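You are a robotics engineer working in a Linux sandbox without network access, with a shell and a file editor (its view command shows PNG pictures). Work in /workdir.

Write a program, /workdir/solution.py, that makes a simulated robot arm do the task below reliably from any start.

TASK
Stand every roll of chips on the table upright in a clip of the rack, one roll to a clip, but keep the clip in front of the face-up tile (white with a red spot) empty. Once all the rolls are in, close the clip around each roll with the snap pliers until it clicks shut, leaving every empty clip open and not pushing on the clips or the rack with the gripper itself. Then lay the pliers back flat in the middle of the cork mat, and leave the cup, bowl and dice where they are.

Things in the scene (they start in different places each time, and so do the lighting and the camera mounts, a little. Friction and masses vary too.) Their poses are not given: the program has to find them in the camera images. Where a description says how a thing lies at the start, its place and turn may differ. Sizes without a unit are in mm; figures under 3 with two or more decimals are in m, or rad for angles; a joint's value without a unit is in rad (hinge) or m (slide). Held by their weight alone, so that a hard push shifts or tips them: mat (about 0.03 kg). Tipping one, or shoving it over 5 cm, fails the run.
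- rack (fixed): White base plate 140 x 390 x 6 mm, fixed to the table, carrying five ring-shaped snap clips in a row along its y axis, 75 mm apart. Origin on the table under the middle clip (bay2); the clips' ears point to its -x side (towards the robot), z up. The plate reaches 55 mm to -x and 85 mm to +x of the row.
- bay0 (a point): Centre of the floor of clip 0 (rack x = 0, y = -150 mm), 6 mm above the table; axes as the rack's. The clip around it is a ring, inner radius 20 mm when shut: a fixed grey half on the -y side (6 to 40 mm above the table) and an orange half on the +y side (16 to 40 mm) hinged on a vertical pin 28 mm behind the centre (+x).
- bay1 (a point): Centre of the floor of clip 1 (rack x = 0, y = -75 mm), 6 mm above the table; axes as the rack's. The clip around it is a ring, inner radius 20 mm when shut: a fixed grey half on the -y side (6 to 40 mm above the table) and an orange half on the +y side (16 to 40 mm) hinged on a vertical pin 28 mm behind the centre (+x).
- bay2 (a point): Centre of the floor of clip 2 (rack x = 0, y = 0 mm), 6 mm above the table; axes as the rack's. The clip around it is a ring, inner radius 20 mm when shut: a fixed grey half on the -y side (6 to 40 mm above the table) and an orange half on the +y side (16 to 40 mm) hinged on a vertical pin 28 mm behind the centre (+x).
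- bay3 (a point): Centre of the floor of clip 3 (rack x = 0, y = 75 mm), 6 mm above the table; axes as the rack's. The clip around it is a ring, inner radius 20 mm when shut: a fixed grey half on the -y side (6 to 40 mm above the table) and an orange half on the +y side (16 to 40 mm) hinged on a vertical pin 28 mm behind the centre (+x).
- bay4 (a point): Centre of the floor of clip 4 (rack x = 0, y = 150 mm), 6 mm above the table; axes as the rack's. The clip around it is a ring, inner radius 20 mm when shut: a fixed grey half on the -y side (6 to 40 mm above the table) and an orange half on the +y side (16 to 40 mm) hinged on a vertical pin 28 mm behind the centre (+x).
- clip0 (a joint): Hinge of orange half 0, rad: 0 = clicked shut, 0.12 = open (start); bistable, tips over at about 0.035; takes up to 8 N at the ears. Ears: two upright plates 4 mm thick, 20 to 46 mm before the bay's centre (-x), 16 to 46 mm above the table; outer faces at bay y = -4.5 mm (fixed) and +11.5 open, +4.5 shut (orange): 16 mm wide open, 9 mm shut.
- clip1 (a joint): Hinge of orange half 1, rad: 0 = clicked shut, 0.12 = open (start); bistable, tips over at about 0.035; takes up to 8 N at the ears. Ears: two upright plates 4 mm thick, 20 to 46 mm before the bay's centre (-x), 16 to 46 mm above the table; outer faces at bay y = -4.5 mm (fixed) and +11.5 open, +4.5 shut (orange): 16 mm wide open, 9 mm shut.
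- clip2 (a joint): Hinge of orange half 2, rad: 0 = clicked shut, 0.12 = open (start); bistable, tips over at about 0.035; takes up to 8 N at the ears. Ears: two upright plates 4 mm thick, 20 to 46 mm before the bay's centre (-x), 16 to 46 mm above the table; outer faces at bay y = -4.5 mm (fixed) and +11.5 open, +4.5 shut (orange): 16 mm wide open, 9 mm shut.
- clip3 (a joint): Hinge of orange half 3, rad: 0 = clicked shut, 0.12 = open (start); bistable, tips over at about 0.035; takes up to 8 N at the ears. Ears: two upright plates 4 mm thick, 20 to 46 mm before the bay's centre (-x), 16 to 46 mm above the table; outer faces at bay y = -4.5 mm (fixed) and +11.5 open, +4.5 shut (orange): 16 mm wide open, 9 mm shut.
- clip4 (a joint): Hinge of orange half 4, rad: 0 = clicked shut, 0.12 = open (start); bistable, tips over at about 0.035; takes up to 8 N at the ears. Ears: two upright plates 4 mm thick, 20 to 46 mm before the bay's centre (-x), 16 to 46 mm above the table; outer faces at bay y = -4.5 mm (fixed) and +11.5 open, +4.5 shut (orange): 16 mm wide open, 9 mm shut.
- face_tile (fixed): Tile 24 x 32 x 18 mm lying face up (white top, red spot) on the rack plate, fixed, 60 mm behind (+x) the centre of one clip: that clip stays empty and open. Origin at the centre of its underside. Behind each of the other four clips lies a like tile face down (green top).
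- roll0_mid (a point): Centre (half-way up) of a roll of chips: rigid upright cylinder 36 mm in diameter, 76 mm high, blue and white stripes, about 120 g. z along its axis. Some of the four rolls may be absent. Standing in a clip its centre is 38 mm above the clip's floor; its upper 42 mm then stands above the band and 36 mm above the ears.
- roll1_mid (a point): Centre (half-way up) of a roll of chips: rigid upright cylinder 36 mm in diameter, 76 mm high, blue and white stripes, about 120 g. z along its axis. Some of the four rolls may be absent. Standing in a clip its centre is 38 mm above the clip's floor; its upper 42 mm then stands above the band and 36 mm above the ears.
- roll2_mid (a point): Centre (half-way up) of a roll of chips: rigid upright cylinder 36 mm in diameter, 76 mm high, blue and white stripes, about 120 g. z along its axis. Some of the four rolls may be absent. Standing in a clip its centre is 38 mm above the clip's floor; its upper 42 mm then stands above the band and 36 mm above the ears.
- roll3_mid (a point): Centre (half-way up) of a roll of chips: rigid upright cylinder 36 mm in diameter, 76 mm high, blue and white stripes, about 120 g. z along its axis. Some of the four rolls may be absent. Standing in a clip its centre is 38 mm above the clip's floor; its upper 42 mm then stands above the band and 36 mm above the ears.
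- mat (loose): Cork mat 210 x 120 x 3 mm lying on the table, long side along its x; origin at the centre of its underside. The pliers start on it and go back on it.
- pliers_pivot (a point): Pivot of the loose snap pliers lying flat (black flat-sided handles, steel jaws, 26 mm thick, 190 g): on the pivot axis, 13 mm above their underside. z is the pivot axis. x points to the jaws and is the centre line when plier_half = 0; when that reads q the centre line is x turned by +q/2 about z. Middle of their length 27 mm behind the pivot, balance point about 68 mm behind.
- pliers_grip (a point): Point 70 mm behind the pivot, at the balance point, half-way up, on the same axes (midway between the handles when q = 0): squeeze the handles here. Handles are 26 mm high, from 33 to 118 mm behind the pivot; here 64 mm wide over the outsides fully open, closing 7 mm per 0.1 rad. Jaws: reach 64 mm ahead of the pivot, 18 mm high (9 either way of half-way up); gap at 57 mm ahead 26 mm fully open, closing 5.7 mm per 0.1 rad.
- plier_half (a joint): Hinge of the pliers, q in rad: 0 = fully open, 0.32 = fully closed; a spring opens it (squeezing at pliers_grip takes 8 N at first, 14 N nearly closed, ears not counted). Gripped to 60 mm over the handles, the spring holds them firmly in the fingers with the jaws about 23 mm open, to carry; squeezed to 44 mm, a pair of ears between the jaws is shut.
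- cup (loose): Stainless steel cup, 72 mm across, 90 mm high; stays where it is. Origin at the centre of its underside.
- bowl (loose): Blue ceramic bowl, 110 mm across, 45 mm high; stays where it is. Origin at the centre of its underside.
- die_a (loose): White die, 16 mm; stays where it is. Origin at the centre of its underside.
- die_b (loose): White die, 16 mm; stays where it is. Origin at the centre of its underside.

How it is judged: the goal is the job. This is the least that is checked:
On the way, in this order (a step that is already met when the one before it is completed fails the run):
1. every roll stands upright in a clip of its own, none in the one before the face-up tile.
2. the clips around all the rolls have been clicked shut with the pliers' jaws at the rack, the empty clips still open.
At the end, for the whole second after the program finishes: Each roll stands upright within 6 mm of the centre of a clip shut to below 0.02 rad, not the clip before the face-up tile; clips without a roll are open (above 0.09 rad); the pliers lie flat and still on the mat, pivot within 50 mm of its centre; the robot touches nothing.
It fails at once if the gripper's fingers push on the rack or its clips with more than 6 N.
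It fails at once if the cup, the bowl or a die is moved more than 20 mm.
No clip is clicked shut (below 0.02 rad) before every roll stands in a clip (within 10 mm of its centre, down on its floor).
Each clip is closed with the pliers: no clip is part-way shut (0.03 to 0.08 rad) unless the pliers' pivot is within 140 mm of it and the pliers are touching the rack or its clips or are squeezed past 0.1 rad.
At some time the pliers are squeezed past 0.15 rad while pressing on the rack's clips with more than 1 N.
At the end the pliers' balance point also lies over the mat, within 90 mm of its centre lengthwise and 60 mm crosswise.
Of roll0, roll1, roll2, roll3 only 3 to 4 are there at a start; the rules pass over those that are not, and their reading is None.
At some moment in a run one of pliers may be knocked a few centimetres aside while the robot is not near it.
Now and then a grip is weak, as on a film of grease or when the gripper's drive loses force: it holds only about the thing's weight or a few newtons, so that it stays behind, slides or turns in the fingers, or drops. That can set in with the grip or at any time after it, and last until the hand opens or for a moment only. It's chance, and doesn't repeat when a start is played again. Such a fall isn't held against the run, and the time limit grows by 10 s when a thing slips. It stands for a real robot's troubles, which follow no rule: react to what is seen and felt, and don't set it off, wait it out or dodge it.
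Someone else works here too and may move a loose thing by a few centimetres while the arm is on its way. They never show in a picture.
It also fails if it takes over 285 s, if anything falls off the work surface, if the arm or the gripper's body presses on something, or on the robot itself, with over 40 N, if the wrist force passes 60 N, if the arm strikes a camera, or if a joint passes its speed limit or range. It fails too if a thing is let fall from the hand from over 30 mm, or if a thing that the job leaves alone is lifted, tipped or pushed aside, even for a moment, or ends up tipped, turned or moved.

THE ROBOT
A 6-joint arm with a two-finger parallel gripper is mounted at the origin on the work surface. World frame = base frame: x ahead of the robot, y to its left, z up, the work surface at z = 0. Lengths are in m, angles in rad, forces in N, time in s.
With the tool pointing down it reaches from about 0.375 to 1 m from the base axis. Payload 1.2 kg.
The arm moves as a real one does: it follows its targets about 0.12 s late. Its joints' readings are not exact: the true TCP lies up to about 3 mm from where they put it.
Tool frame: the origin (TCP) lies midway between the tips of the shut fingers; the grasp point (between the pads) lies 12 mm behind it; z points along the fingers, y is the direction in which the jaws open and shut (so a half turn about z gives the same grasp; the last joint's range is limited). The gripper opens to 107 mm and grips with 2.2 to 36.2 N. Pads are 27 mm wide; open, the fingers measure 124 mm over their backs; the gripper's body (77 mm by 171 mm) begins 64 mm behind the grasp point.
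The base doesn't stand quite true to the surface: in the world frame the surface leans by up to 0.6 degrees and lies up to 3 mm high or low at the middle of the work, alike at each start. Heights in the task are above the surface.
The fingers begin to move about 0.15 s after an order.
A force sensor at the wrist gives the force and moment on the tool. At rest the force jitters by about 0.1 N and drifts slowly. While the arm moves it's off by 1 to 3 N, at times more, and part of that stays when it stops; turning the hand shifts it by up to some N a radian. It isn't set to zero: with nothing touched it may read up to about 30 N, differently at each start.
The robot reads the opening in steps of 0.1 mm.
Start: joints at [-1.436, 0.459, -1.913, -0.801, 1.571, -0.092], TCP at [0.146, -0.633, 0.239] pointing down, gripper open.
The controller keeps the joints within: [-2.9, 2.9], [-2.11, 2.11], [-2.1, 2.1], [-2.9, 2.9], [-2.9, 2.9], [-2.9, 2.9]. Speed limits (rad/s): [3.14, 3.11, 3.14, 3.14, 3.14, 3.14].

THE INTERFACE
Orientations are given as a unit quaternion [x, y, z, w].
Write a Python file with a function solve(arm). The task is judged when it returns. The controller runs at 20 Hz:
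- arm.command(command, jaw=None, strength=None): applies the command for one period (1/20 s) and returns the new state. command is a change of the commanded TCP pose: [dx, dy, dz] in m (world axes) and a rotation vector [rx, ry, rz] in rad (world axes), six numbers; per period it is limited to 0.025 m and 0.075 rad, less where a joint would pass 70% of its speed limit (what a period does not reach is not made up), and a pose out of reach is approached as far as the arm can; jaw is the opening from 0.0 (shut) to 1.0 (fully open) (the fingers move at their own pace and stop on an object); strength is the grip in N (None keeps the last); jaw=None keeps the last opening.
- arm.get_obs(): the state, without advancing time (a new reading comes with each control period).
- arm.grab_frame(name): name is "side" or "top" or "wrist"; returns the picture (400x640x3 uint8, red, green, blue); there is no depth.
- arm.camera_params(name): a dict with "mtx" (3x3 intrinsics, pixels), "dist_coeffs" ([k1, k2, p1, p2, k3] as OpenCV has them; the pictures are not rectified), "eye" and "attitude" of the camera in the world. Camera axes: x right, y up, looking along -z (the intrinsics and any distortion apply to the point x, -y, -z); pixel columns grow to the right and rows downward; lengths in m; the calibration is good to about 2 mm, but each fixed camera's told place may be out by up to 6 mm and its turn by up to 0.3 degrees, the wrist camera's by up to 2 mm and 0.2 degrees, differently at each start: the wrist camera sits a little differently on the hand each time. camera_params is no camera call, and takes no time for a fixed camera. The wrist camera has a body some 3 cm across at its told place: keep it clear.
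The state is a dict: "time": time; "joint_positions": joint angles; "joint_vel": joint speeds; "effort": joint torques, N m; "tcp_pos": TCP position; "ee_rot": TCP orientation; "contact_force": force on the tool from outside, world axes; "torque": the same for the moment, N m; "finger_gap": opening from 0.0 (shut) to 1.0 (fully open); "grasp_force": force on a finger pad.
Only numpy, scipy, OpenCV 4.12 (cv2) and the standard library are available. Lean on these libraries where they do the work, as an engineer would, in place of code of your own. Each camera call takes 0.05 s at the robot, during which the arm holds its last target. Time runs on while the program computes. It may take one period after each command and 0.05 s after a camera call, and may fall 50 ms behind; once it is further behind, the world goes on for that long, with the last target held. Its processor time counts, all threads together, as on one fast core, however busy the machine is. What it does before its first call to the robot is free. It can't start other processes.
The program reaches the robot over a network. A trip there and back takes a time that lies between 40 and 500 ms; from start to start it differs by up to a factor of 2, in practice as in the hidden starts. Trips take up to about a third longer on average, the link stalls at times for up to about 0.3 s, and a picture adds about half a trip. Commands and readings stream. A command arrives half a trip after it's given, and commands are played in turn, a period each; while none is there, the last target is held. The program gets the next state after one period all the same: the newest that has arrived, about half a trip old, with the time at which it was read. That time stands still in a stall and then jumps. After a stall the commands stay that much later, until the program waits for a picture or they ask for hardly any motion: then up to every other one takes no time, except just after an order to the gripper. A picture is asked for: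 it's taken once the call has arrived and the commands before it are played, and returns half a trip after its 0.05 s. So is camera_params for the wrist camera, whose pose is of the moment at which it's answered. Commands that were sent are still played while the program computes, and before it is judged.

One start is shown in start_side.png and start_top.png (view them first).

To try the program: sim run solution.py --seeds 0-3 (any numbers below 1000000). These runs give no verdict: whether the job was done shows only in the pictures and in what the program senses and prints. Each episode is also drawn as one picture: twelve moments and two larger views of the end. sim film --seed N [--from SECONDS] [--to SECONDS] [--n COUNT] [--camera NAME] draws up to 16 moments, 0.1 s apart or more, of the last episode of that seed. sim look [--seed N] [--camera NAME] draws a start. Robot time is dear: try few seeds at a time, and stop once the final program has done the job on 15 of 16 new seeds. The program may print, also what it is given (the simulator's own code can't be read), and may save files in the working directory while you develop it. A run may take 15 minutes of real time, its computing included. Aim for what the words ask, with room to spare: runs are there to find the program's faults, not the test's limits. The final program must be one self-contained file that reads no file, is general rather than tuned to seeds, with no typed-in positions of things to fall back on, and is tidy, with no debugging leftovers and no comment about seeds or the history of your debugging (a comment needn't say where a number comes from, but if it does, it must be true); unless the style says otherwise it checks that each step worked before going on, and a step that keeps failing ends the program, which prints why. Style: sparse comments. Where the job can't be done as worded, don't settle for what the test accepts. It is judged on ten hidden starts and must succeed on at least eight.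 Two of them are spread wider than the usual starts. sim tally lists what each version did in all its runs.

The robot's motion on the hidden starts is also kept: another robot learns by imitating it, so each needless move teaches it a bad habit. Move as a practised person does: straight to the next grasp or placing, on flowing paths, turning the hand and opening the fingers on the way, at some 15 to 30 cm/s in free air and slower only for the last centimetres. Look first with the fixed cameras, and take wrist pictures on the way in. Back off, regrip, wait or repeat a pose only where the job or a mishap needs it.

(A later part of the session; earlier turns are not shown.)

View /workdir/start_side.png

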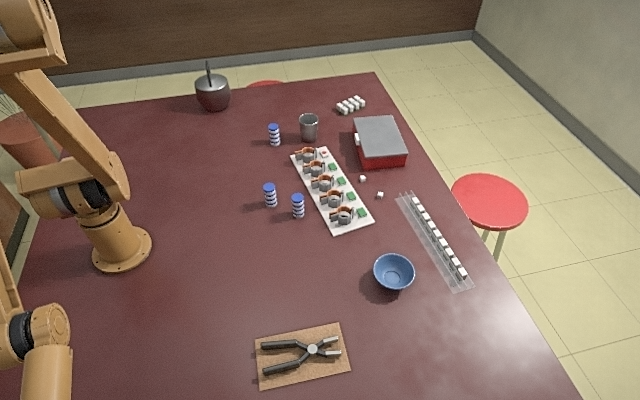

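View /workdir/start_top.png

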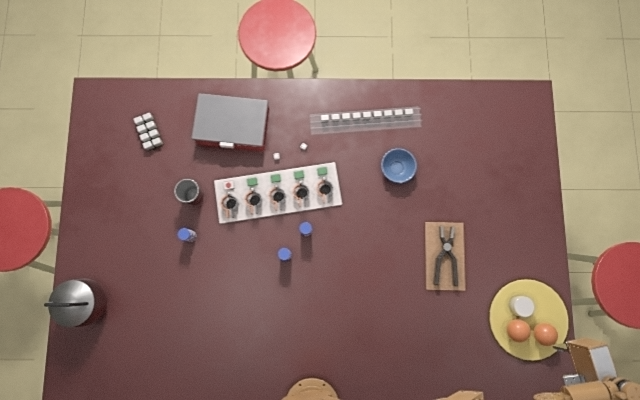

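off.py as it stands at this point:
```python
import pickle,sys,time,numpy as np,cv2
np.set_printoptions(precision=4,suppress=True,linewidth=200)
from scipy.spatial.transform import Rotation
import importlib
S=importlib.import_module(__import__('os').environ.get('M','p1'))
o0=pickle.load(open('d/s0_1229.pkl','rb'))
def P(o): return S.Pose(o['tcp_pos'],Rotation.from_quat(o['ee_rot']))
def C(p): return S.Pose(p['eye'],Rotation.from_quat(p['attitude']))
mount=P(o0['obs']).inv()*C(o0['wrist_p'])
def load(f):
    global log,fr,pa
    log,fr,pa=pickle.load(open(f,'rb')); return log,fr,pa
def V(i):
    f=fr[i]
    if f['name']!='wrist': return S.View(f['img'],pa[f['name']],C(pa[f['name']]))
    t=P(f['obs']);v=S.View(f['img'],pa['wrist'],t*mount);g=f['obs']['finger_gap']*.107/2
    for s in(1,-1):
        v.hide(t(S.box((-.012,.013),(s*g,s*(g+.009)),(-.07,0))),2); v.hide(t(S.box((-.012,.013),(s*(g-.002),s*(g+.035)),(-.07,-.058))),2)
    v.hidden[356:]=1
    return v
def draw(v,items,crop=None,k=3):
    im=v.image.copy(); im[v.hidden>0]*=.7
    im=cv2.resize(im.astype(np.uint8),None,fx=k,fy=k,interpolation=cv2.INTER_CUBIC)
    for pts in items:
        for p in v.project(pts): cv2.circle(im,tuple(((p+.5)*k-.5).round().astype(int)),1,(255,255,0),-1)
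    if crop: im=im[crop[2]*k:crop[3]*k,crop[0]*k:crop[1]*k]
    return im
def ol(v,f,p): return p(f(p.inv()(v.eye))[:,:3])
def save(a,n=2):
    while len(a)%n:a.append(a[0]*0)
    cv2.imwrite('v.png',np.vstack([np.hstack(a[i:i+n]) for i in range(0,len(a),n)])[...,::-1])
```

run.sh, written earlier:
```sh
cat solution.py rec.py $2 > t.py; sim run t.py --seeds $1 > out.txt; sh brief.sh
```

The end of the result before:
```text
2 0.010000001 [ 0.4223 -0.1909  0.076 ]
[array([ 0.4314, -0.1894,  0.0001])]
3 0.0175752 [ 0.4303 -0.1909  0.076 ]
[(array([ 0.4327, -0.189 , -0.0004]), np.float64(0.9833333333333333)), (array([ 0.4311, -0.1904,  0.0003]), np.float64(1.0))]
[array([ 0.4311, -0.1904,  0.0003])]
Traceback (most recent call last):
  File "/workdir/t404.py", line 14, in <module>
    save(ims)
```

```bash
cd /workdir && cat > t405.py <<'EOF'
import os,glob; os.environ['M']='solution'
import off; from off import *
import sol_v2 as O
def W(i):
    f=off.fr[i]; t=P(f['obs']); v=S.View(f['img'],off.pa['wrist'],t*mount); half=f['obs']['finger_gap']*.107/2; box=S.box
    for side in (1,-1):
        v.hide(t(box((-.012,.013),(side*half,side*(half+.009)),(-.07,0))),2)
        v.hide(t(box((-.012,.012),(side*(half-.002),side*(half+.035)),(-.07,-.061))),2)
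    v.hide(t(box((-.04,.011),(-.085,.085),(-.076,-.075))),2); v.tcp=t
    return v
for f in ('d/r25330_27769.pkl','d/r25329_27770.pkl'):
    log,fr,pa=load(f); v=W(2); ref=min(S.find_standing(v,S.level(v.tcp.pos,0),.11),key=lambda r:S.span(r.pos,v.tcp.pos)).pos
    for i in range(3,27):
        v=W(i); c=S.level(v.tcp.pos,0)
        print(i,v.tcp.inv()(ref)[:2]*1e3,*[[round(float(S.span(r.pos,ref))*1e3,1) for r in M.find_standing(v,c,.11)] for M in (O,S)])
# regression on every logged picture
n=0
for f in sorted(glob.glob('d/r*.pkl'))[:-2]:
    log,fr,pa=load(f)
    for i,x in enumerate(fr):
        if x['name']=='wrist':
            if abs(x['obs']['finger_gap']*.107-.054)>.002: continue
            v=W(i); a=(S.level(v.tcp.pos,0),.11)
        else: v=V(i); a=(S.WORK_CENTRE,S.WORK_REACH)+((.24,) if x['name']=='side' else ())
        o,s=O.find_standing(v,*a),S.find_standing(v,*a); n+=1
        if len(o)!=len(s): print(f,i,x['name'],[r.pos[:2] for r in o],'+',[r.pos[:2] for r in s[len(o):]])
print(n)
EOF
python3 t405.py
```

```text
3 [26.5192 -0.4635] [1.0] [1.0]
4 [ 23.6119 -13.6448] [0.7] [0.7]
5 [ 13.736  -23.3797] [0.6] [0.6]
6 [  0.2542 -26.999 ] [0.6] [0.6]
7 [-13.4084 -23.1743] [1.7] [1.7]
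8 [-23.4336 -13.3111] [1.3] [1.3]
9 [-27.1028   0.151 ] [1.2] [1.2]
10 [-23.6794  13.4089] [1.3] [1.3]
11 [-13.833   23.1443] [1.1] [1.1]
12 [-0.3551 26.788 ] [0.4] [0.4]
13 [13.2925 23.0054] [0.5] [0.5]
14 [23.2904 13.1929] [0.6] [0.6]
15 [37.826  -0.3893] [1.1] [1.1]
16 [ 33.1367 -19.1417] [0.9] [0.9]
17 [ 19.3279 -32.8797] [0.8] [0.8]
18 [  0.3204 -37.9437] [0.7] [0.7]
19 [-18.8492 -32.6754] [] [1.8]
20 [-32.9382 -18.7865] [1.2] [1.2]
21 [-38.1562   0.1509] [1.3] [1.3]
22 [-33.2815  18.9092] [1.1] [1.1]
23 [-19.4046  32.6277] [1.7] [1.7]
24 [-0.4137 37.7203] [1.8] [1.8]
25 [18.7346 32.4762] [0.7] [0.7]
26 [32.8166 18.6418] [0.8] [0.8]
3 [45.0715 -0.5186] [1.1] [1.1]
4 [ 42.0591 -13.373 ] [1.3] [1.3]
5 [ 32.2625 -23.181 ] [0.2, 171.9] [0.2, 171.9]
6 [ 18.879  -26.7997] [0.2] [0.2]
7 [  5.2749 -23.0307] [172.2, 2.9] [172.2, 2.9]
8 [ -4.672  -13.2891] [0.4] [0.4]
9 [-8.3062  0.1553] [0.4] [0.4]
10 [-4.9485 13.3765] [0.3] [0.3]
11 [ 4.8777 23.0992] [0.1] [0.1]
12 [18.2213 26.7757] [0.1] [0.1]
13 [31.822  23.0148] [0.1] [0.1]
14 [41.7633 13.2676] [1.4] [1.4]
15 [56.1404 -0.3576] [0.9] [0.9]
16 [ 51.5441 -18.9064] [1.1] [1.1]
17 [ 37.8144 -32.6431] [0.2] [0.2]
18 [ 18.9718 -37.7153] [0.4] [0.4]
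19 [ -0.1246 -32.4907] [172.4] [172.4, 0.3]
20 [-14.1173 -18.7111] [0.6] [0.6]
21 [-19.2604   0.1578] [0.5] [0.5]
22 [-14.4394  18.8431] [0.4] [0.4]
23 [-0.6025 32.5563] [0.5] [0.5]
24 [18.1654 37.6443] [0.0] [0.0]
25 [37.2266 32.4609] [1.7] [1.7]
26 [51.1962 18.7114] [1.4] [1.4]
d/r23185_15556.pkl 2 wrist [array([ 0.4432, -0.0201])] + [array([0.5316, 0.0127])]
d/r23261_21898.pkl 5 wrist [array([0.4734, 0.071 ]), array([0.5269, 0.0043])] + [array([0.6431, 0.0301])]
d/r23460_26757.pkl 2 wrist [array([0.4149, 0.0628])] + [array([0.5072, 0.06  ])]
d/r24379_30060.pkl 3 wrist [array([ 0.4773, -0.0034])] + [array([0.4347, 0.0713])]
d/r24392_29825.pkl 6 wrist [array([0.3902, 0.1842])] + [array([0.4598, 0.2457])]
d/r25115_6779.pkl 2 wrist [array([0.4513, 0.232 ])] + [array([0.5462, 0.3347])]
d/r25270_27052.pkl 2 wrist [] + [array([ 0.4314, -0.1894])]
414
```

```bash
cd /workdir && cat > t406.py <<'EOF'
import os; os.environ['M']='solution'
from off import *
for f,p in (('r23185_15556',(.5316,.0127)),('r23261_21898',(.6431,.0301)),('r23460_26757',(.5072,.06)),('r24379_30060',(.4347,.0713)),('r24392_29825',(.4598,.2457)),('r25115_6779',(.5462,.3347))):
    load('d/%s.pkl'%f); v=V(0); p=np.r_[p,0]; k=S.find_rack(v)[0]
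    print(f,min(S.span(r.pos,p) for r in S.find_standing(v,S.WORK_CENTRE,S.WORK_REACH)).round(3),k.inv()(p))
EOF
python3 t406.py; cat tam1.py; sh run.sh 404; sh run.sh 410-412 tam1.py
```

```text
r23185_15556 0.009 [-0.1114 -0.1091  0.    ]
r23261_21898 0.127 [-0.0099 -0.0747  0.    ]
r23460_26757 0.011 [-0.1128 -0.0314  0.    ]
r24379_30060 0.003 [-0.155   0.0026  0.    ]
r24392_29825 0.022 [-0.1635  0.1367  0.    ]
r25115_6779 0.002 [-0.137   0.2775  0.    ]

_T=dict(n=None,d=None)
def _tamper(s,j,st):
    job=_R[1]
    if not s.log: return j,st
    o=s.log[-1][3]
    if _T['d'] is None: _T['d']=int(np.random.default_rng(int(abs(o['contact_force'][0])*1e5)).integers(10,17)); print('delay',_T['d'])
    if _T['n'] is None and len(job.filled)==1 and o['grasp_force']>5 and job.held is not None and len(job.rolls)==job.total-2: _T['n']=0
    if _T['n'] is not None:
        _T['n']+=1
        if _T['n']==_T['d']: note('DROP'); return .42,st
        if _T['n']==_T['d']+3: return 0,st
    if len(job.filled)>=2: raise Failed('test over')
    return j,st
_ns=Job.next_step
seed 404: ran (53.68 s, 0.76 s of it while the program computed)
  peaks : {'wrist_N': 5.03, 'joint_speed': 0.35}; upsets: ['roll0 was moved 27 mm at 5.4 s', 'pliers knocked at 50.1 s']
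    INSPECT spare 2 total 4 [(0.01, [0.4]), (0.01, [1.9]), (0.12, []), (0.0, [1.6]), (0.01, [1.9])]
    LOG /workdir/d/r25441_31511.pkl
seed 410: ran (24.17 s, 0.63 s of it while the program computed)
  peaks : {'wrist_N': 2.42, 'joint_speed': 0.33}
    16.3 s: a roll slipped from the fingers
    Stopped: test over
    LOG /workdir/d/r25459_780.pkl
seed 411: ran (41.89 s, 1.06 s of it while the program computed)
  peaks : {'wrist_N': 2.11, 'joint_speed': 0.47}; upsets: ['roll0 was moved 29 mm at 5.7 s', 'pliers knocked at 32.1 s']
    16.6 s: a roll slipped from the fingers
    Stopped: test over
    LOG /workdir/d/r25471_781.pkl
seed 412: ran (44.58 s, 1.12 s of it while the program computed)
  peaks : {'wrist_N': 2.13, 'joint_speed': 0.43}; upsets: ['pliers knocked at 9.3 s']
    17.1 s: a roll slipped from the fingers
    Stopped: test over
    LOG /workdir/d/r25471_783.pkl
```

```bash
cd /workdir && md5sum solution.py; for s in 500-503 504-507; do sim run solution.py --seeds $s | sed 's/(forces smoothed.*limit)//'; done | tee final2.txt
```

```text
03f272e10a18f288ef8b674485d08d99  solution.py
seed 500: ran (49.84 s, 0.83 s of it while the program computed)
  peaks : {'wrist_N': 4.54, 'joint_speed': 0.34}; upsets: ['roll0 was moved 22 mm at 14.5 s']
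  printed:
    Done: rolls shut in clips [1, 2, 3, 4], face-up tile behind clip 0.
seed 501: ran (53.06 s, 0.84 s of it while the program computed)
  peaks : {'wrist_N': 4.68, 'joint_speed': 0.35}; upsets: ['pliers knocked at 29.0 s']
  printed:
    Done: rolls shut in clips [0, 1, 2, 4], face-up tile behind clip 3.
seed 502: ran (42.27 s, 0.86 s of it while the program computed)
  peaks : {'wrist_N': 5.96, 'joint_speed': 0.37}; upsets: ['roll0 was moved 20 mm at 5.6 s']
  printed:
    Done: rolls shut in clips [1, 3, 4], face-up tile behind clip 2.
seed 503: ran (43.75 s, 0.74 s of it while the program computed)
  peaks : {'wrist_N': 4.73, 'joint_speed': 0.35}; upsets: ['pliers knocked at 6.8 s']
  printed:
    Done: rolls shut in clips [2, 3, 4], face-up tile behind clip 1.
seed 500 drawn, picture: /workdir/pics/film_102_500.png
seed 501 drawn, picture: /workdir/pics/film_102_501.png
seed 502 drawn, picture: /workdir/pics/film_102_502.png
seed 503 drawn, picture: /workdir/pics/film_102_503.png
4 run
seed 504: ran (50.57 s, 1.04 s of it while the program computed)
  peaks : {'wrist_N': 4.63, 'joint_speed': 0.35}; upsets: ['pliers knocked at 29.0 s']
  printed:
    Done: rolls shut in clips [0, 1, 2, 3], face-up tile behind clip 4.
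seed 505: ran (48.85 s, 0.6 s of it while the program computed)
  peaks : {'wrist_N': 5.66, 'joint_speed': 0.38}; upsets: ['pliers knocked at 16.0 s']
  printed:
    Done: rolls shut in clips [0, 2, 3, 4], face-up tile behind clip 1.
seed 506: ran (42.1 s, 0.94 s of it while the program computed)
  peaks : {'wrist_N': 4.98, 'joint_speed': 0.36}; upsets: ['roll0 was moved 34 mm at 5.7 s', 'pliers knocked at 11.3 s']
  printed:
    Done: rolls shut in clips [2, 3, 4], face-up tile behind clip 0.
seed 507: ran (51.73 s, 0.62 s of it while the program computed)
  peaks : {'wrist_N': 4.56, 'joint_speed': 0.33}; upsets: ['pliers knocked at 32.3 s']
  printed:
    Done: rolls shut in clips [0, 1, 2, 4], face-up tile behind clip 3.
seed 504 drawn, picture: /workdir/pics/film_106_504.png
seed 505 drawn, picture: /workdir/pics/film_106_505.png
seed 506 drawn, picture: /workdir/pics/film_106_506.png
seed 507 drawn, picture: /workdir/pics/film_106_507.png
4 run
```

```bash
cd /workdir && for s in 508-511 512-515; do sim run solution.py --seeds $s | sed 's/(forces smoothed.*limit)//'; done | tee -a final2.txt
```

```text
seed 508: ran (49.76 s, 0.7 s of it while the program computed)
  peaks : {'wrist_N': 5.96, 'joint_speed': 0.37}; upsets: ['roll0 was moved 34 mm at 5.8 s']
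  printed:
    Done: rolls shut in clips [0, 1, 2, 3], face-up tile behind clip 4.
seed 509: ran (52.81 s, 0.87 s of it while the program computed)
  peaks : {'wrist_N': 5.06, 'joint_speed': 0.37}; upsets: ['pliers knocked at 16.7 s']
  printed:
    Done: rolls shut in clips [0, 1, 3, 4], face-up tile behind clip 2.
seed 510: ran (41.04 s, 0.65 s of it while the program computed)
  peaks : {'wrist_N': 5.48, 'joint_speed': 0.38}
  printed:
    Done: rolls shut in clips [0, 1, 2], face-up tile behind clip 3.
seed 511: ran (40.93 s, 0.72 s of it while the program computed)
  peaks : {'wrist_N': 5.42, 'joint_speed': 0.38}
  printed:
    Done: rolls shut in clips [0, 2, 4], face-up tile behind clip 3.
seed 508 drawn, picture: /workdir/pics/film_110_508.png
seed 509 drawn, picture: /workdir/pics/film_110_509.png
seed 510 drawn, picture: /workdir/pics/film_110_510.png
seed 511 drawn, picture: /workdir/pics/film_110_511.png
4 run
seed 512: ran (51.38 s, 0.96 s of it while the program computed)
  peaks : {'wrist_N': 4.08, 'joint_speed': 0.39}
  printed:
    Done: rolls shut in clips [0, 1, 2, 3], face-up tile behind clip 4.
seed 513: ran (42.13 s, 0.94 s of it while the program computed)
  peaks : {'wrist_N': 4.58, 'joint_speed': 0.37}; upsets: ['roll1 was moved 31 mm at 5.8 s']
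  printed:
    Done: rolls shut in clips [2, 3, 4], face-up tile behind clip 0.
seed 514: ran (42.48 s, 0.72 s of it while the program computed)
  peaks : {'wrist_N': 5.68, 'joint_speed': 0.36}
  printed:
    Done: rolls shut in clips [1, 2, 3], face-up tile behind clip 4.
seed 515: ran (44.67 s, 0.6 s of it while the program computed)
  peaks : {'wrist_N': 4.88, 'joint_speed': 0.39}
  printed:
    Done: rolls shut in clips [0, 2, 4], face-up tile behind clip 3.
seed 512 drawn, picture: /workdir/pics/film_114_512.png
seed 513 drawn, picture: /workdir/pics/film_114_513.png
seed 514 drawn, picture: /workdir/pics/film_114_514.png
seed 515 drawn, picture: /workdir/pics/film_114_515.png
4 run
```

```bash
cd /workdir && cat > mont.py <<'EOF'
import cv2,glob,numpy as np
A,B=[],[]
for s in range(500,516):
    im=cv2.imread(glob.glob(f'pics/film_*_{s}.png')[0]); top=im[675:,600:]; wr=im[675:,:600]
    g=top.astype(int); m=(g[...,1]-g[...,2]>20)&(g[...,1]-g[...,0]>12); m[:120]=0; m[:,420:]=0; m[300:]=0
    y,x=np.nonzero(m); cx,cy=int((x.min()+x.max())/2),int((y.min()+y.max())/2)+20
    c=cv2.resize(top[cy-52:cy+52,cx-95:cx+95],None,fx=4,fy=4,interpolation=cv2.INTER_CUBIC); cv2.putText(c,str(s),(5,30),0,1,(0,255,255),2); A.append(c)
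    b=np.hstack([cv2.resize(top,(300,225),interpolation=cv2.INTER_AREA),cv2.resize(wr[:,150:500],(175,225),interpolation=cv2.INTER_AREA)]); cv2.putText(b,str(s),(5,20),0,.7,(0,0,255),2); B.append(b)
for k in (0,1): cv2.imwrite(f'm{k}.png',np.vstack([np.hstack(A[8*k+i:8*k+i+2]) for i in range(0,8,2)]))
cv2.imwrite('m2.png',np.vstack([np.hstack(B[i:i+4]) for i in range(0,16,4)]))
EOF
python3 mont.py; sim tally | tail -12
```

View /workdir/m0.png

View /workdir/m1.png

View /workdir/m2.png

```text
version 16, solution.py: 12 runs, on seeds 300-311; peak wrist force 17 N, highest fall 0 mm, largest shift of a thing to be left alone 0 mm
version 17, t.py: 1 runs, on seeds 307; peak wrist force 17 N, highest fall 0 mm, largest shift of a thing to be left alone 0 mm
version 18, t.py: 1 runs, on seeds 200; peak wrist force 20 N, highest fall 0 mm, largest shift of a thing to be left alone 0 mm
version 19, t.py: 1 runs, on seeds 200; peak wrist force 22 N, highest fall 0 mm, largest shift of a thing to be left alone 0 mm
version 20, t.py: 1 runs, on seeds 307; peak wrist force 4 N, highest fall 0 mm, largest shift of a thing to be left alone 0 mm
version 21, t.py: 3 runs, on seeds 300,306,309; peak wrist force 19 N, highest fall 0 mm, largest shift of a thing to be left alone 0 mm
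version 22, solution.py: 8 runs, on seeds 400-407; peak wrist force 8 N, highest fall 0 mm, largest shift of a thing to be left alone 0 mm
version 23, t.py: 1 runs, on seeds 404; peak wrist force 1 N, highest fall 0 mm, largest shift of a thing to be left alone 0 mm
version 24, t.py: 2 runs, on seeds 200,309; peak wrist force 0 N, highest fall 0 mm, largest shift of a thing to be left alone 0 mm
version 25, t.py: 1 runs, on seeds 404; peak wrist force 5 N, highest fall 0 mm, largest shift of a thing to be left alone 0 mm
version 26, t.py: 3 runs, on seeds 410-412; peak wrist force 2 N, highest fall 66 mm, largest shift of a thing to be left alone 0 mm
version 27, solution.py as it stands: 16 runs, on seeds 500-515; peak wrist force 6 N, highest fall 0 mm, largest shift of a thing to be left alone 0 mm
```

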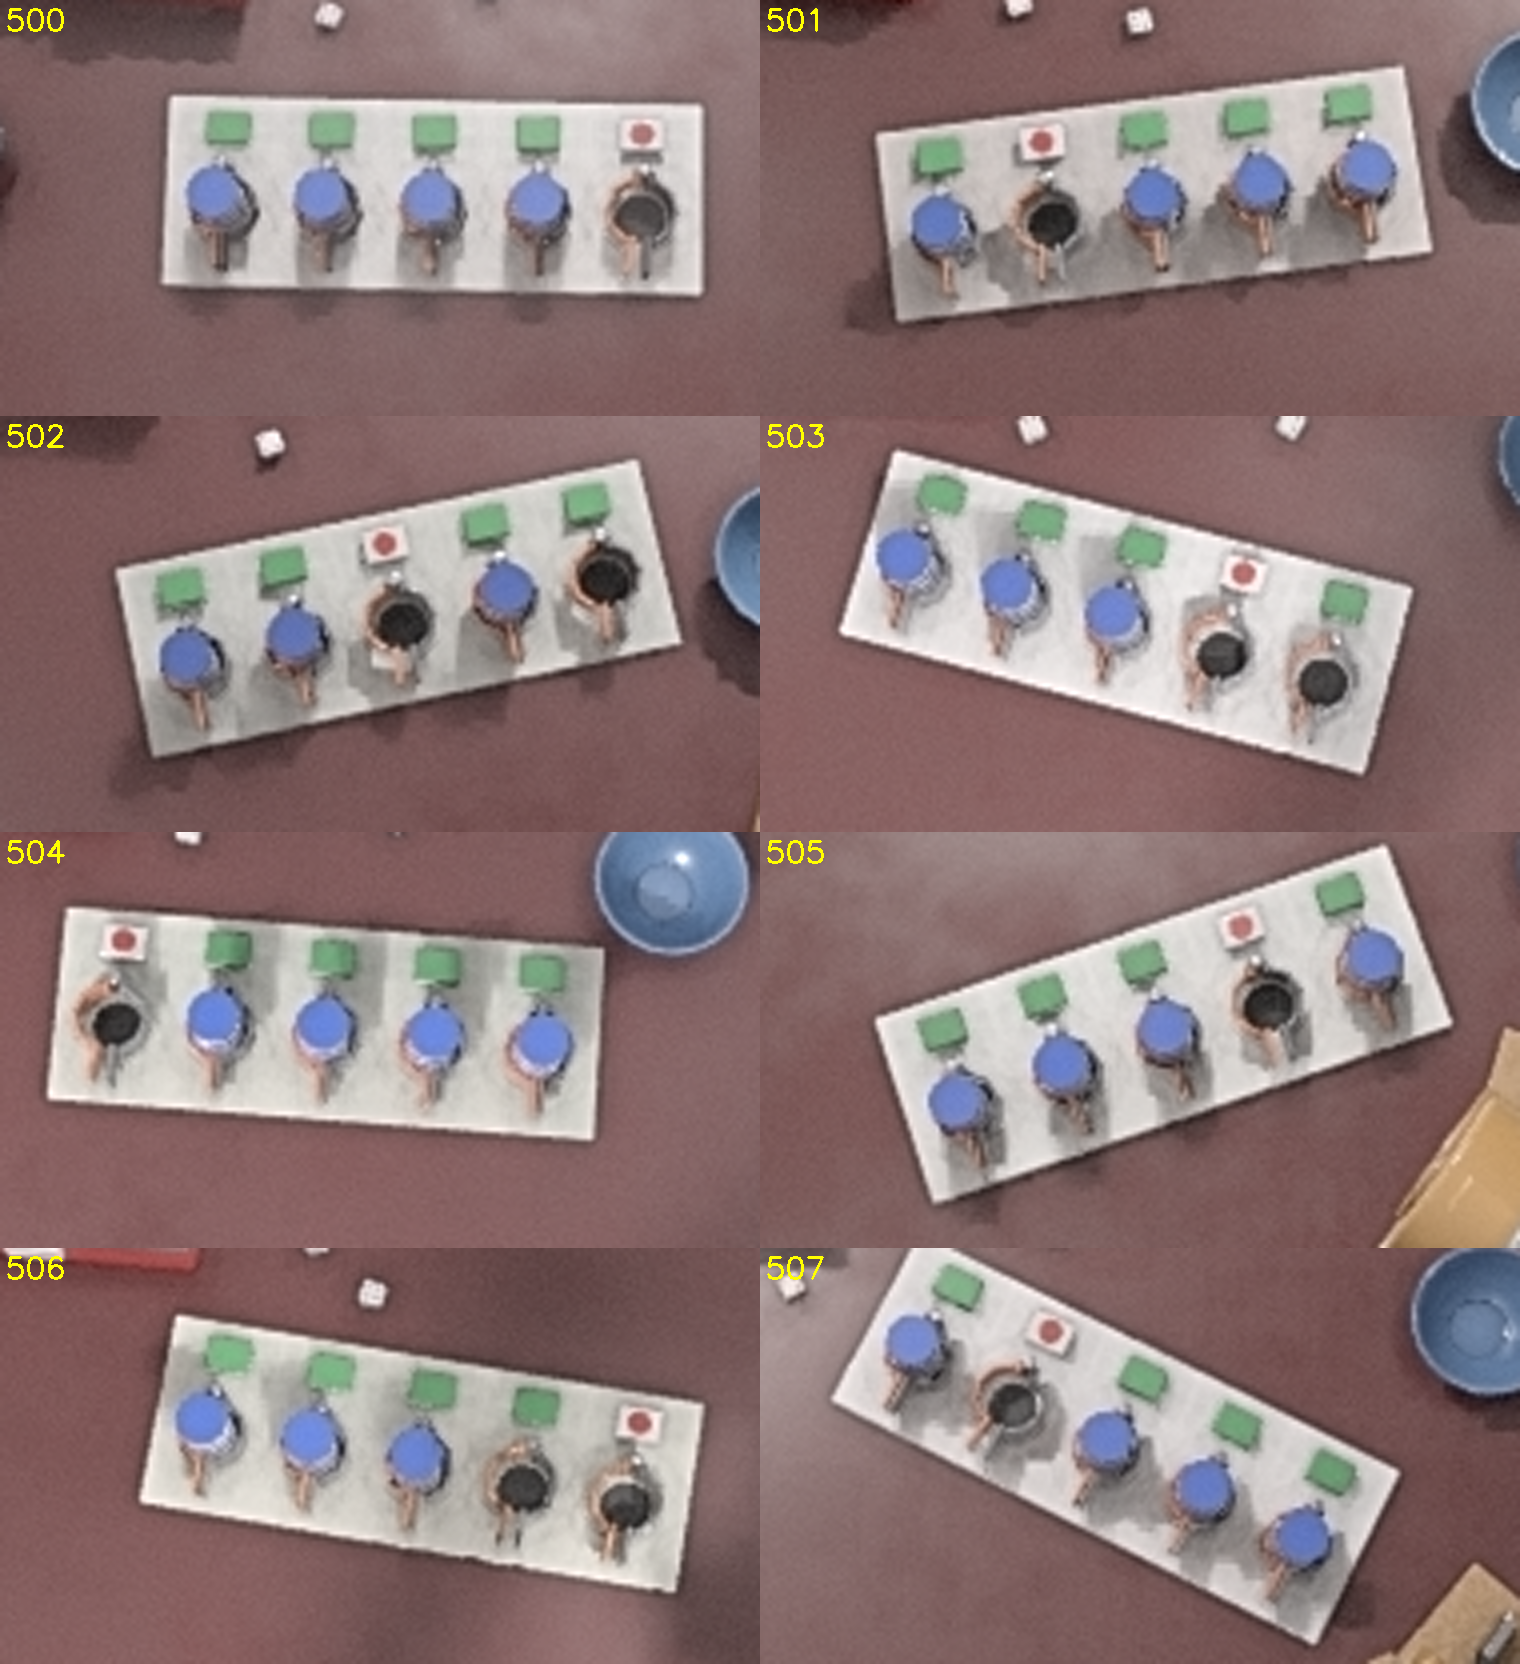

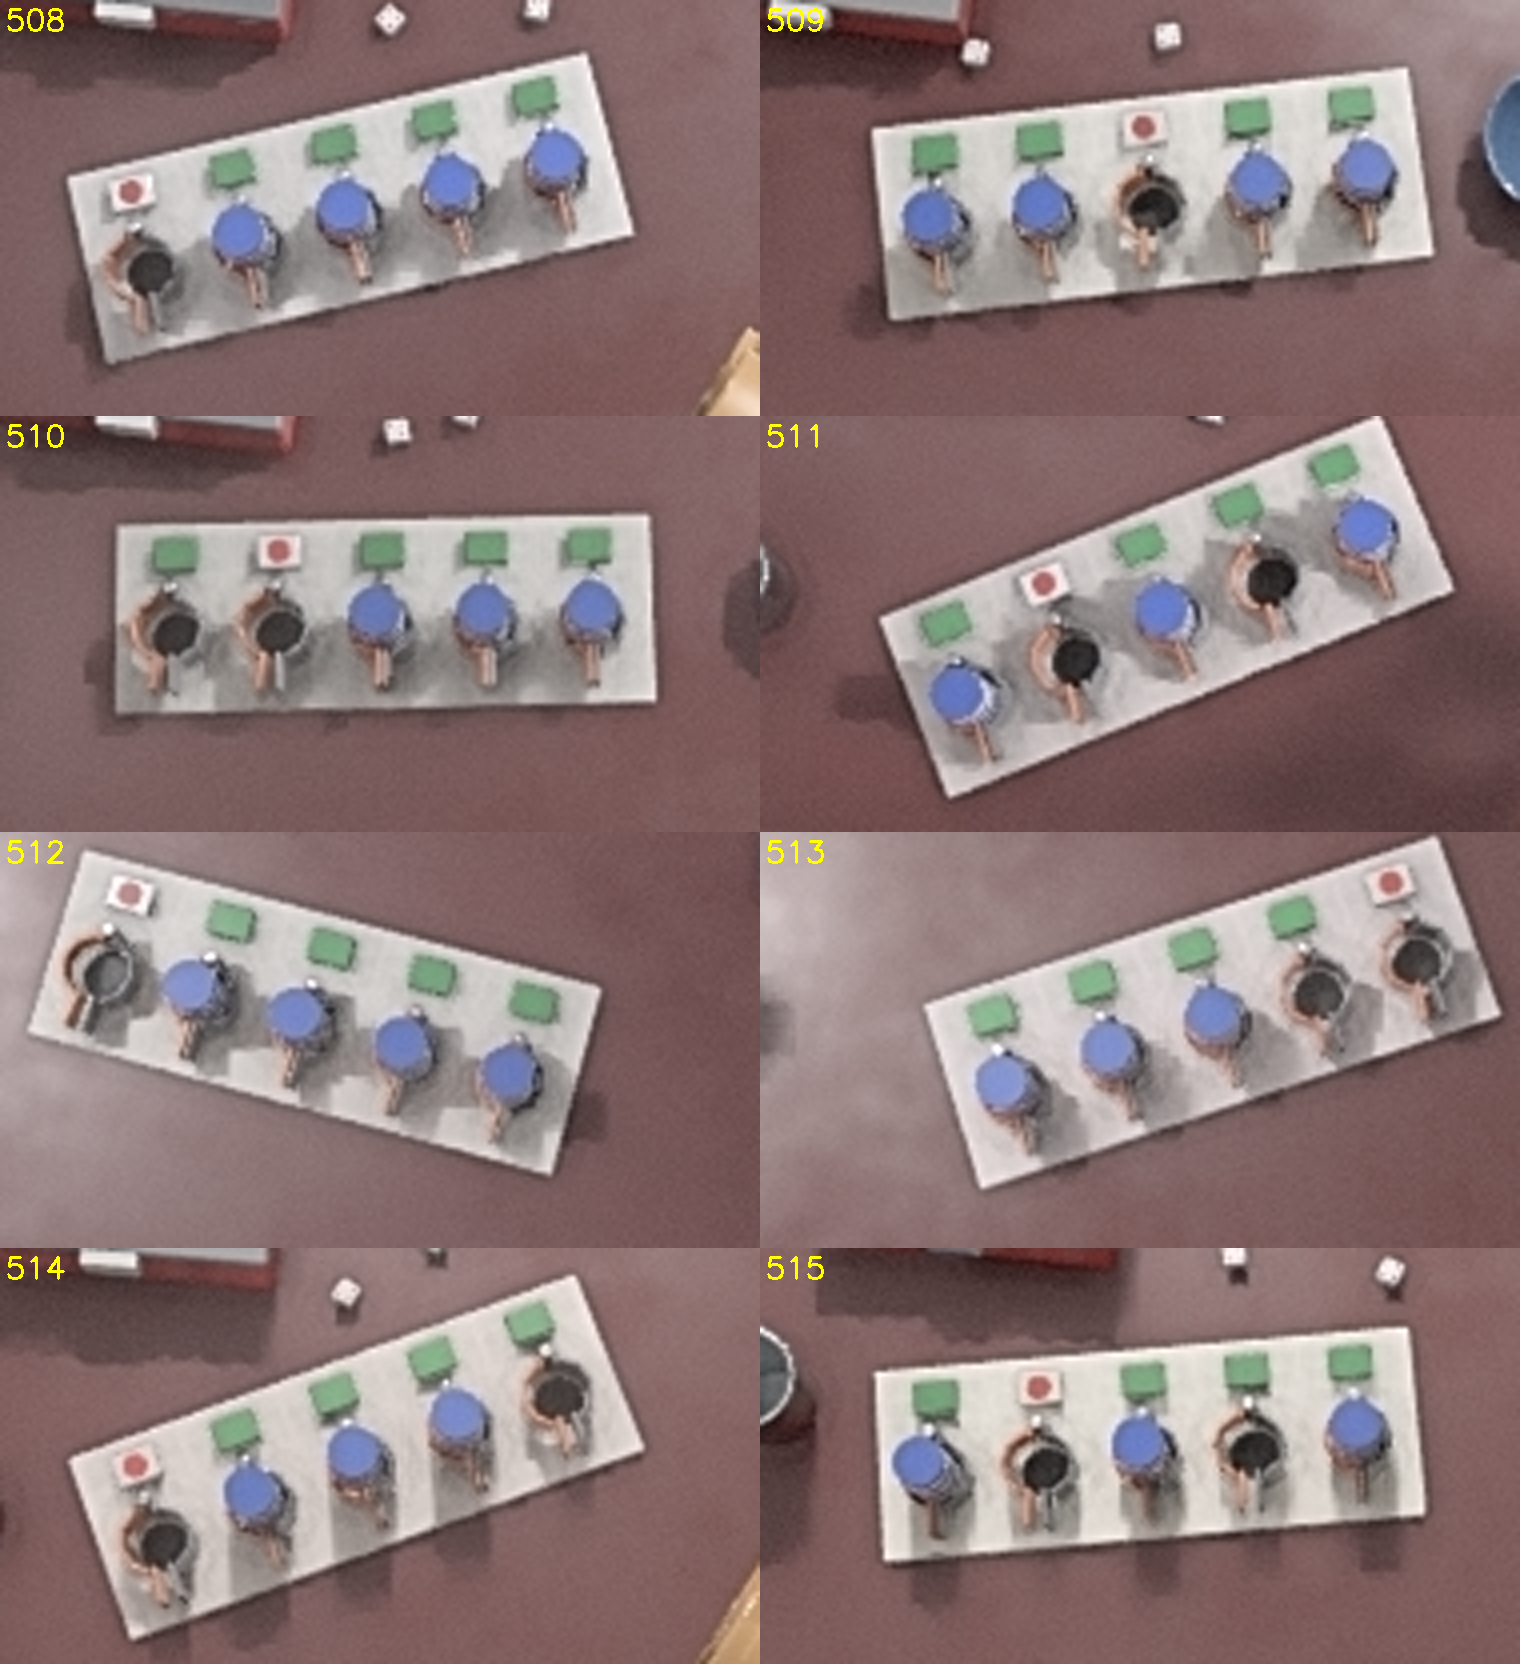

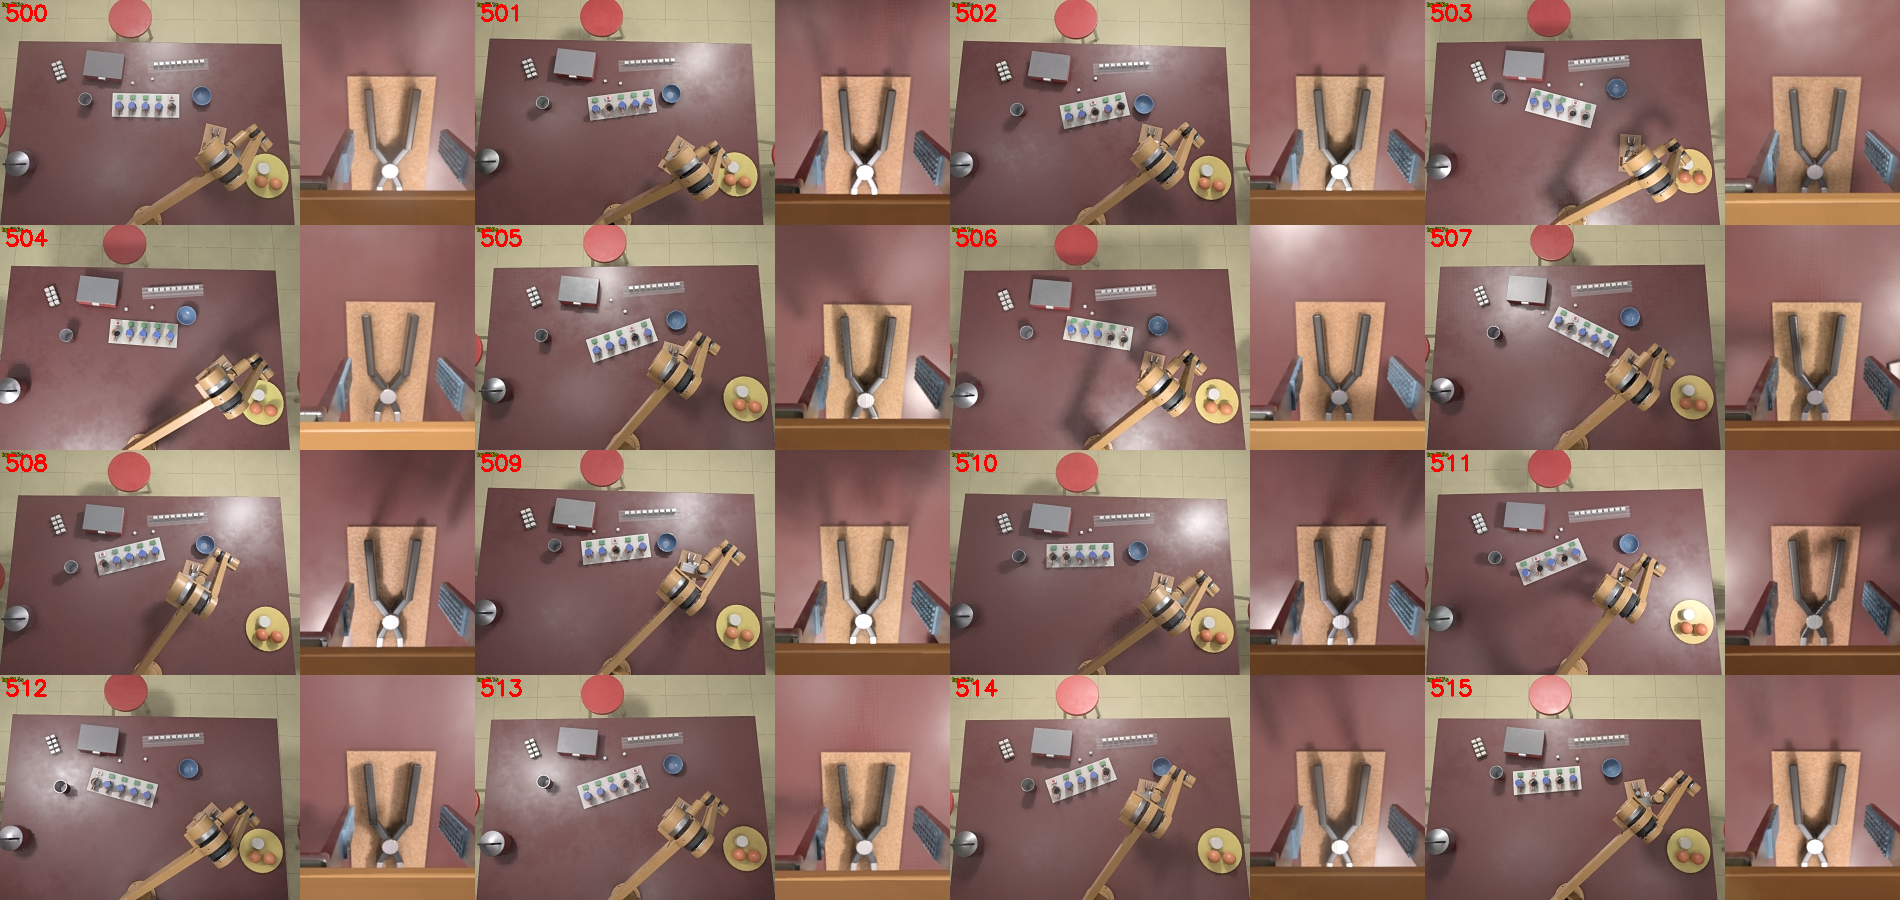

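```bash
cd /workdir && md5sum solution.py; python3 -m pyflakes solution.py; grep -n -i -E 'note\(|seed|debug|open\(|pickle' solution.py; grep -n '#' solution.py; grep -n 'print(' solution.py; awk 'length>120' solution.py | wc -l; sim tally | head -17; grep -c 'was moved' final2.txt; grep -c knocked final2.txt
```

```text
03f272e10a18f288ef8b674485d08d99  solution.py
13:# Robot
21:# Things
45:# ---------------------------------------------------------------- geometry
129:# ---------------------------------------------------------------- pictures
191:# An outline is a table of rows: point, tangent, outward normal, colour that drops on crossing outwards.
528:# ---------------------------------------------------------------- motion
681:        if joints[0, 4] > 0:  # no command may fall on the wrist's singularity
695:# ---------------------------------------------------------------- the job
700:SEAT = (.0002, .0015)  # middle of an open clip
704:JAW_Z, JAW_X, CLEAR_X, OPEN_Y = .033, -.031, -.062, .0054  # the jaws' tips, from the centre of a bay
706:              (TILE_X, 0, .02, FLOOR_Z + TILE_Z))  # ring, hinge, ears and tile as (x, y, radius, height)
734:        if len(self.rolls) < 4:  # glare may hide one from above
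811:    # Rolls
1009:            # The fingers centre the roll, which shows how far to the side the camera really sits.
1058:    # A fallen roll is gripped with the hand leaning one way and stood up by leaning it the other way.
1134:    # Pliers
1293:            # The moment about the line from the sensor to between the jaws tells which of them struck.
1305:        # Shut ears stop the handles just short of the ordered gap, with a force well over the spring's.
753:                print(f"{self.hand.obs['time']:.1f} s: {what}")
759:        print(f"Done: rolls shut in clips {sorted(self.shut)}, face-up tile behind clip {self.spare}.")
1054:            print(f"{hand.obs['time']:.1f} s: a roll caught on clip {bay}")
1350:        print("Stopped:", reason)
0
versions 1-15: 64 runs
version 16, solution.py: 12 runs, on seeds 300-311; peak wrist force 17 N, highest fall 0 mm, largest shift of a thing to be left alone 0 mm
version 17, t.py: 1 runs, on seeds 307; peak wrist force 17 N, highest fall 0 mm, largest shift of a thing to be left alone 0 mm
version 18, t.py: 1 runs, on seeds 200; peak wrist force 20 N, highest fall 0 mm, largest shift of a thing to be left alone 0 mm
version 19, t.py: 1 runs, on seeds 200; peak wrist force 22 N, highest fall 0 mm, largest shift of a thing to be left alone 0 mm
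version 20, t.py: 1 runs, on seeds 307; peak wrist force 4 N, highest fall 0 mm, largest shift of a thing to be left alone 0 mm
version 21, t.py: 3 runs, on seeds 300,306,309; peak wrist force 19 N, highest fall 0 mm, largest shift of a thing to be left alone 0 mm
version 22, solution.py: 8 runs, on seeds 400-407; peak wrist force 8 N, highest fall 0 mm, largest shift of a thing to be left alone 0 mm
version 23, t.py: 1 runs, on seeds 404; peak wrist force 1 N, highest fall 0 mm, largest shift of a thing to be left alone 0 mm
version 24, t.py: 2 runs, on seeds 200,309; peak wrist force 0 N, highest fall 0 mm, largest shift of a thing to be left alone 0 mm
version 25, t.py: 1 runs, on seeds 404; peak wrist force 5 N, highest fall 0 mm, largest shift of a thing to be left alone 0 mm
version 26, t.py: 3 runs, on seeds 410-412; peak wrist force 2 N, highest fall 66 mm, largest shift of a thing to be left alone 0 mm
version 27, solution.py as it stands: 16 runs, on seeds 500-515; peak wrist force 6 N, highest fall 0 mm, largest shift of a thing to be left alone 0 mm
5
7
```

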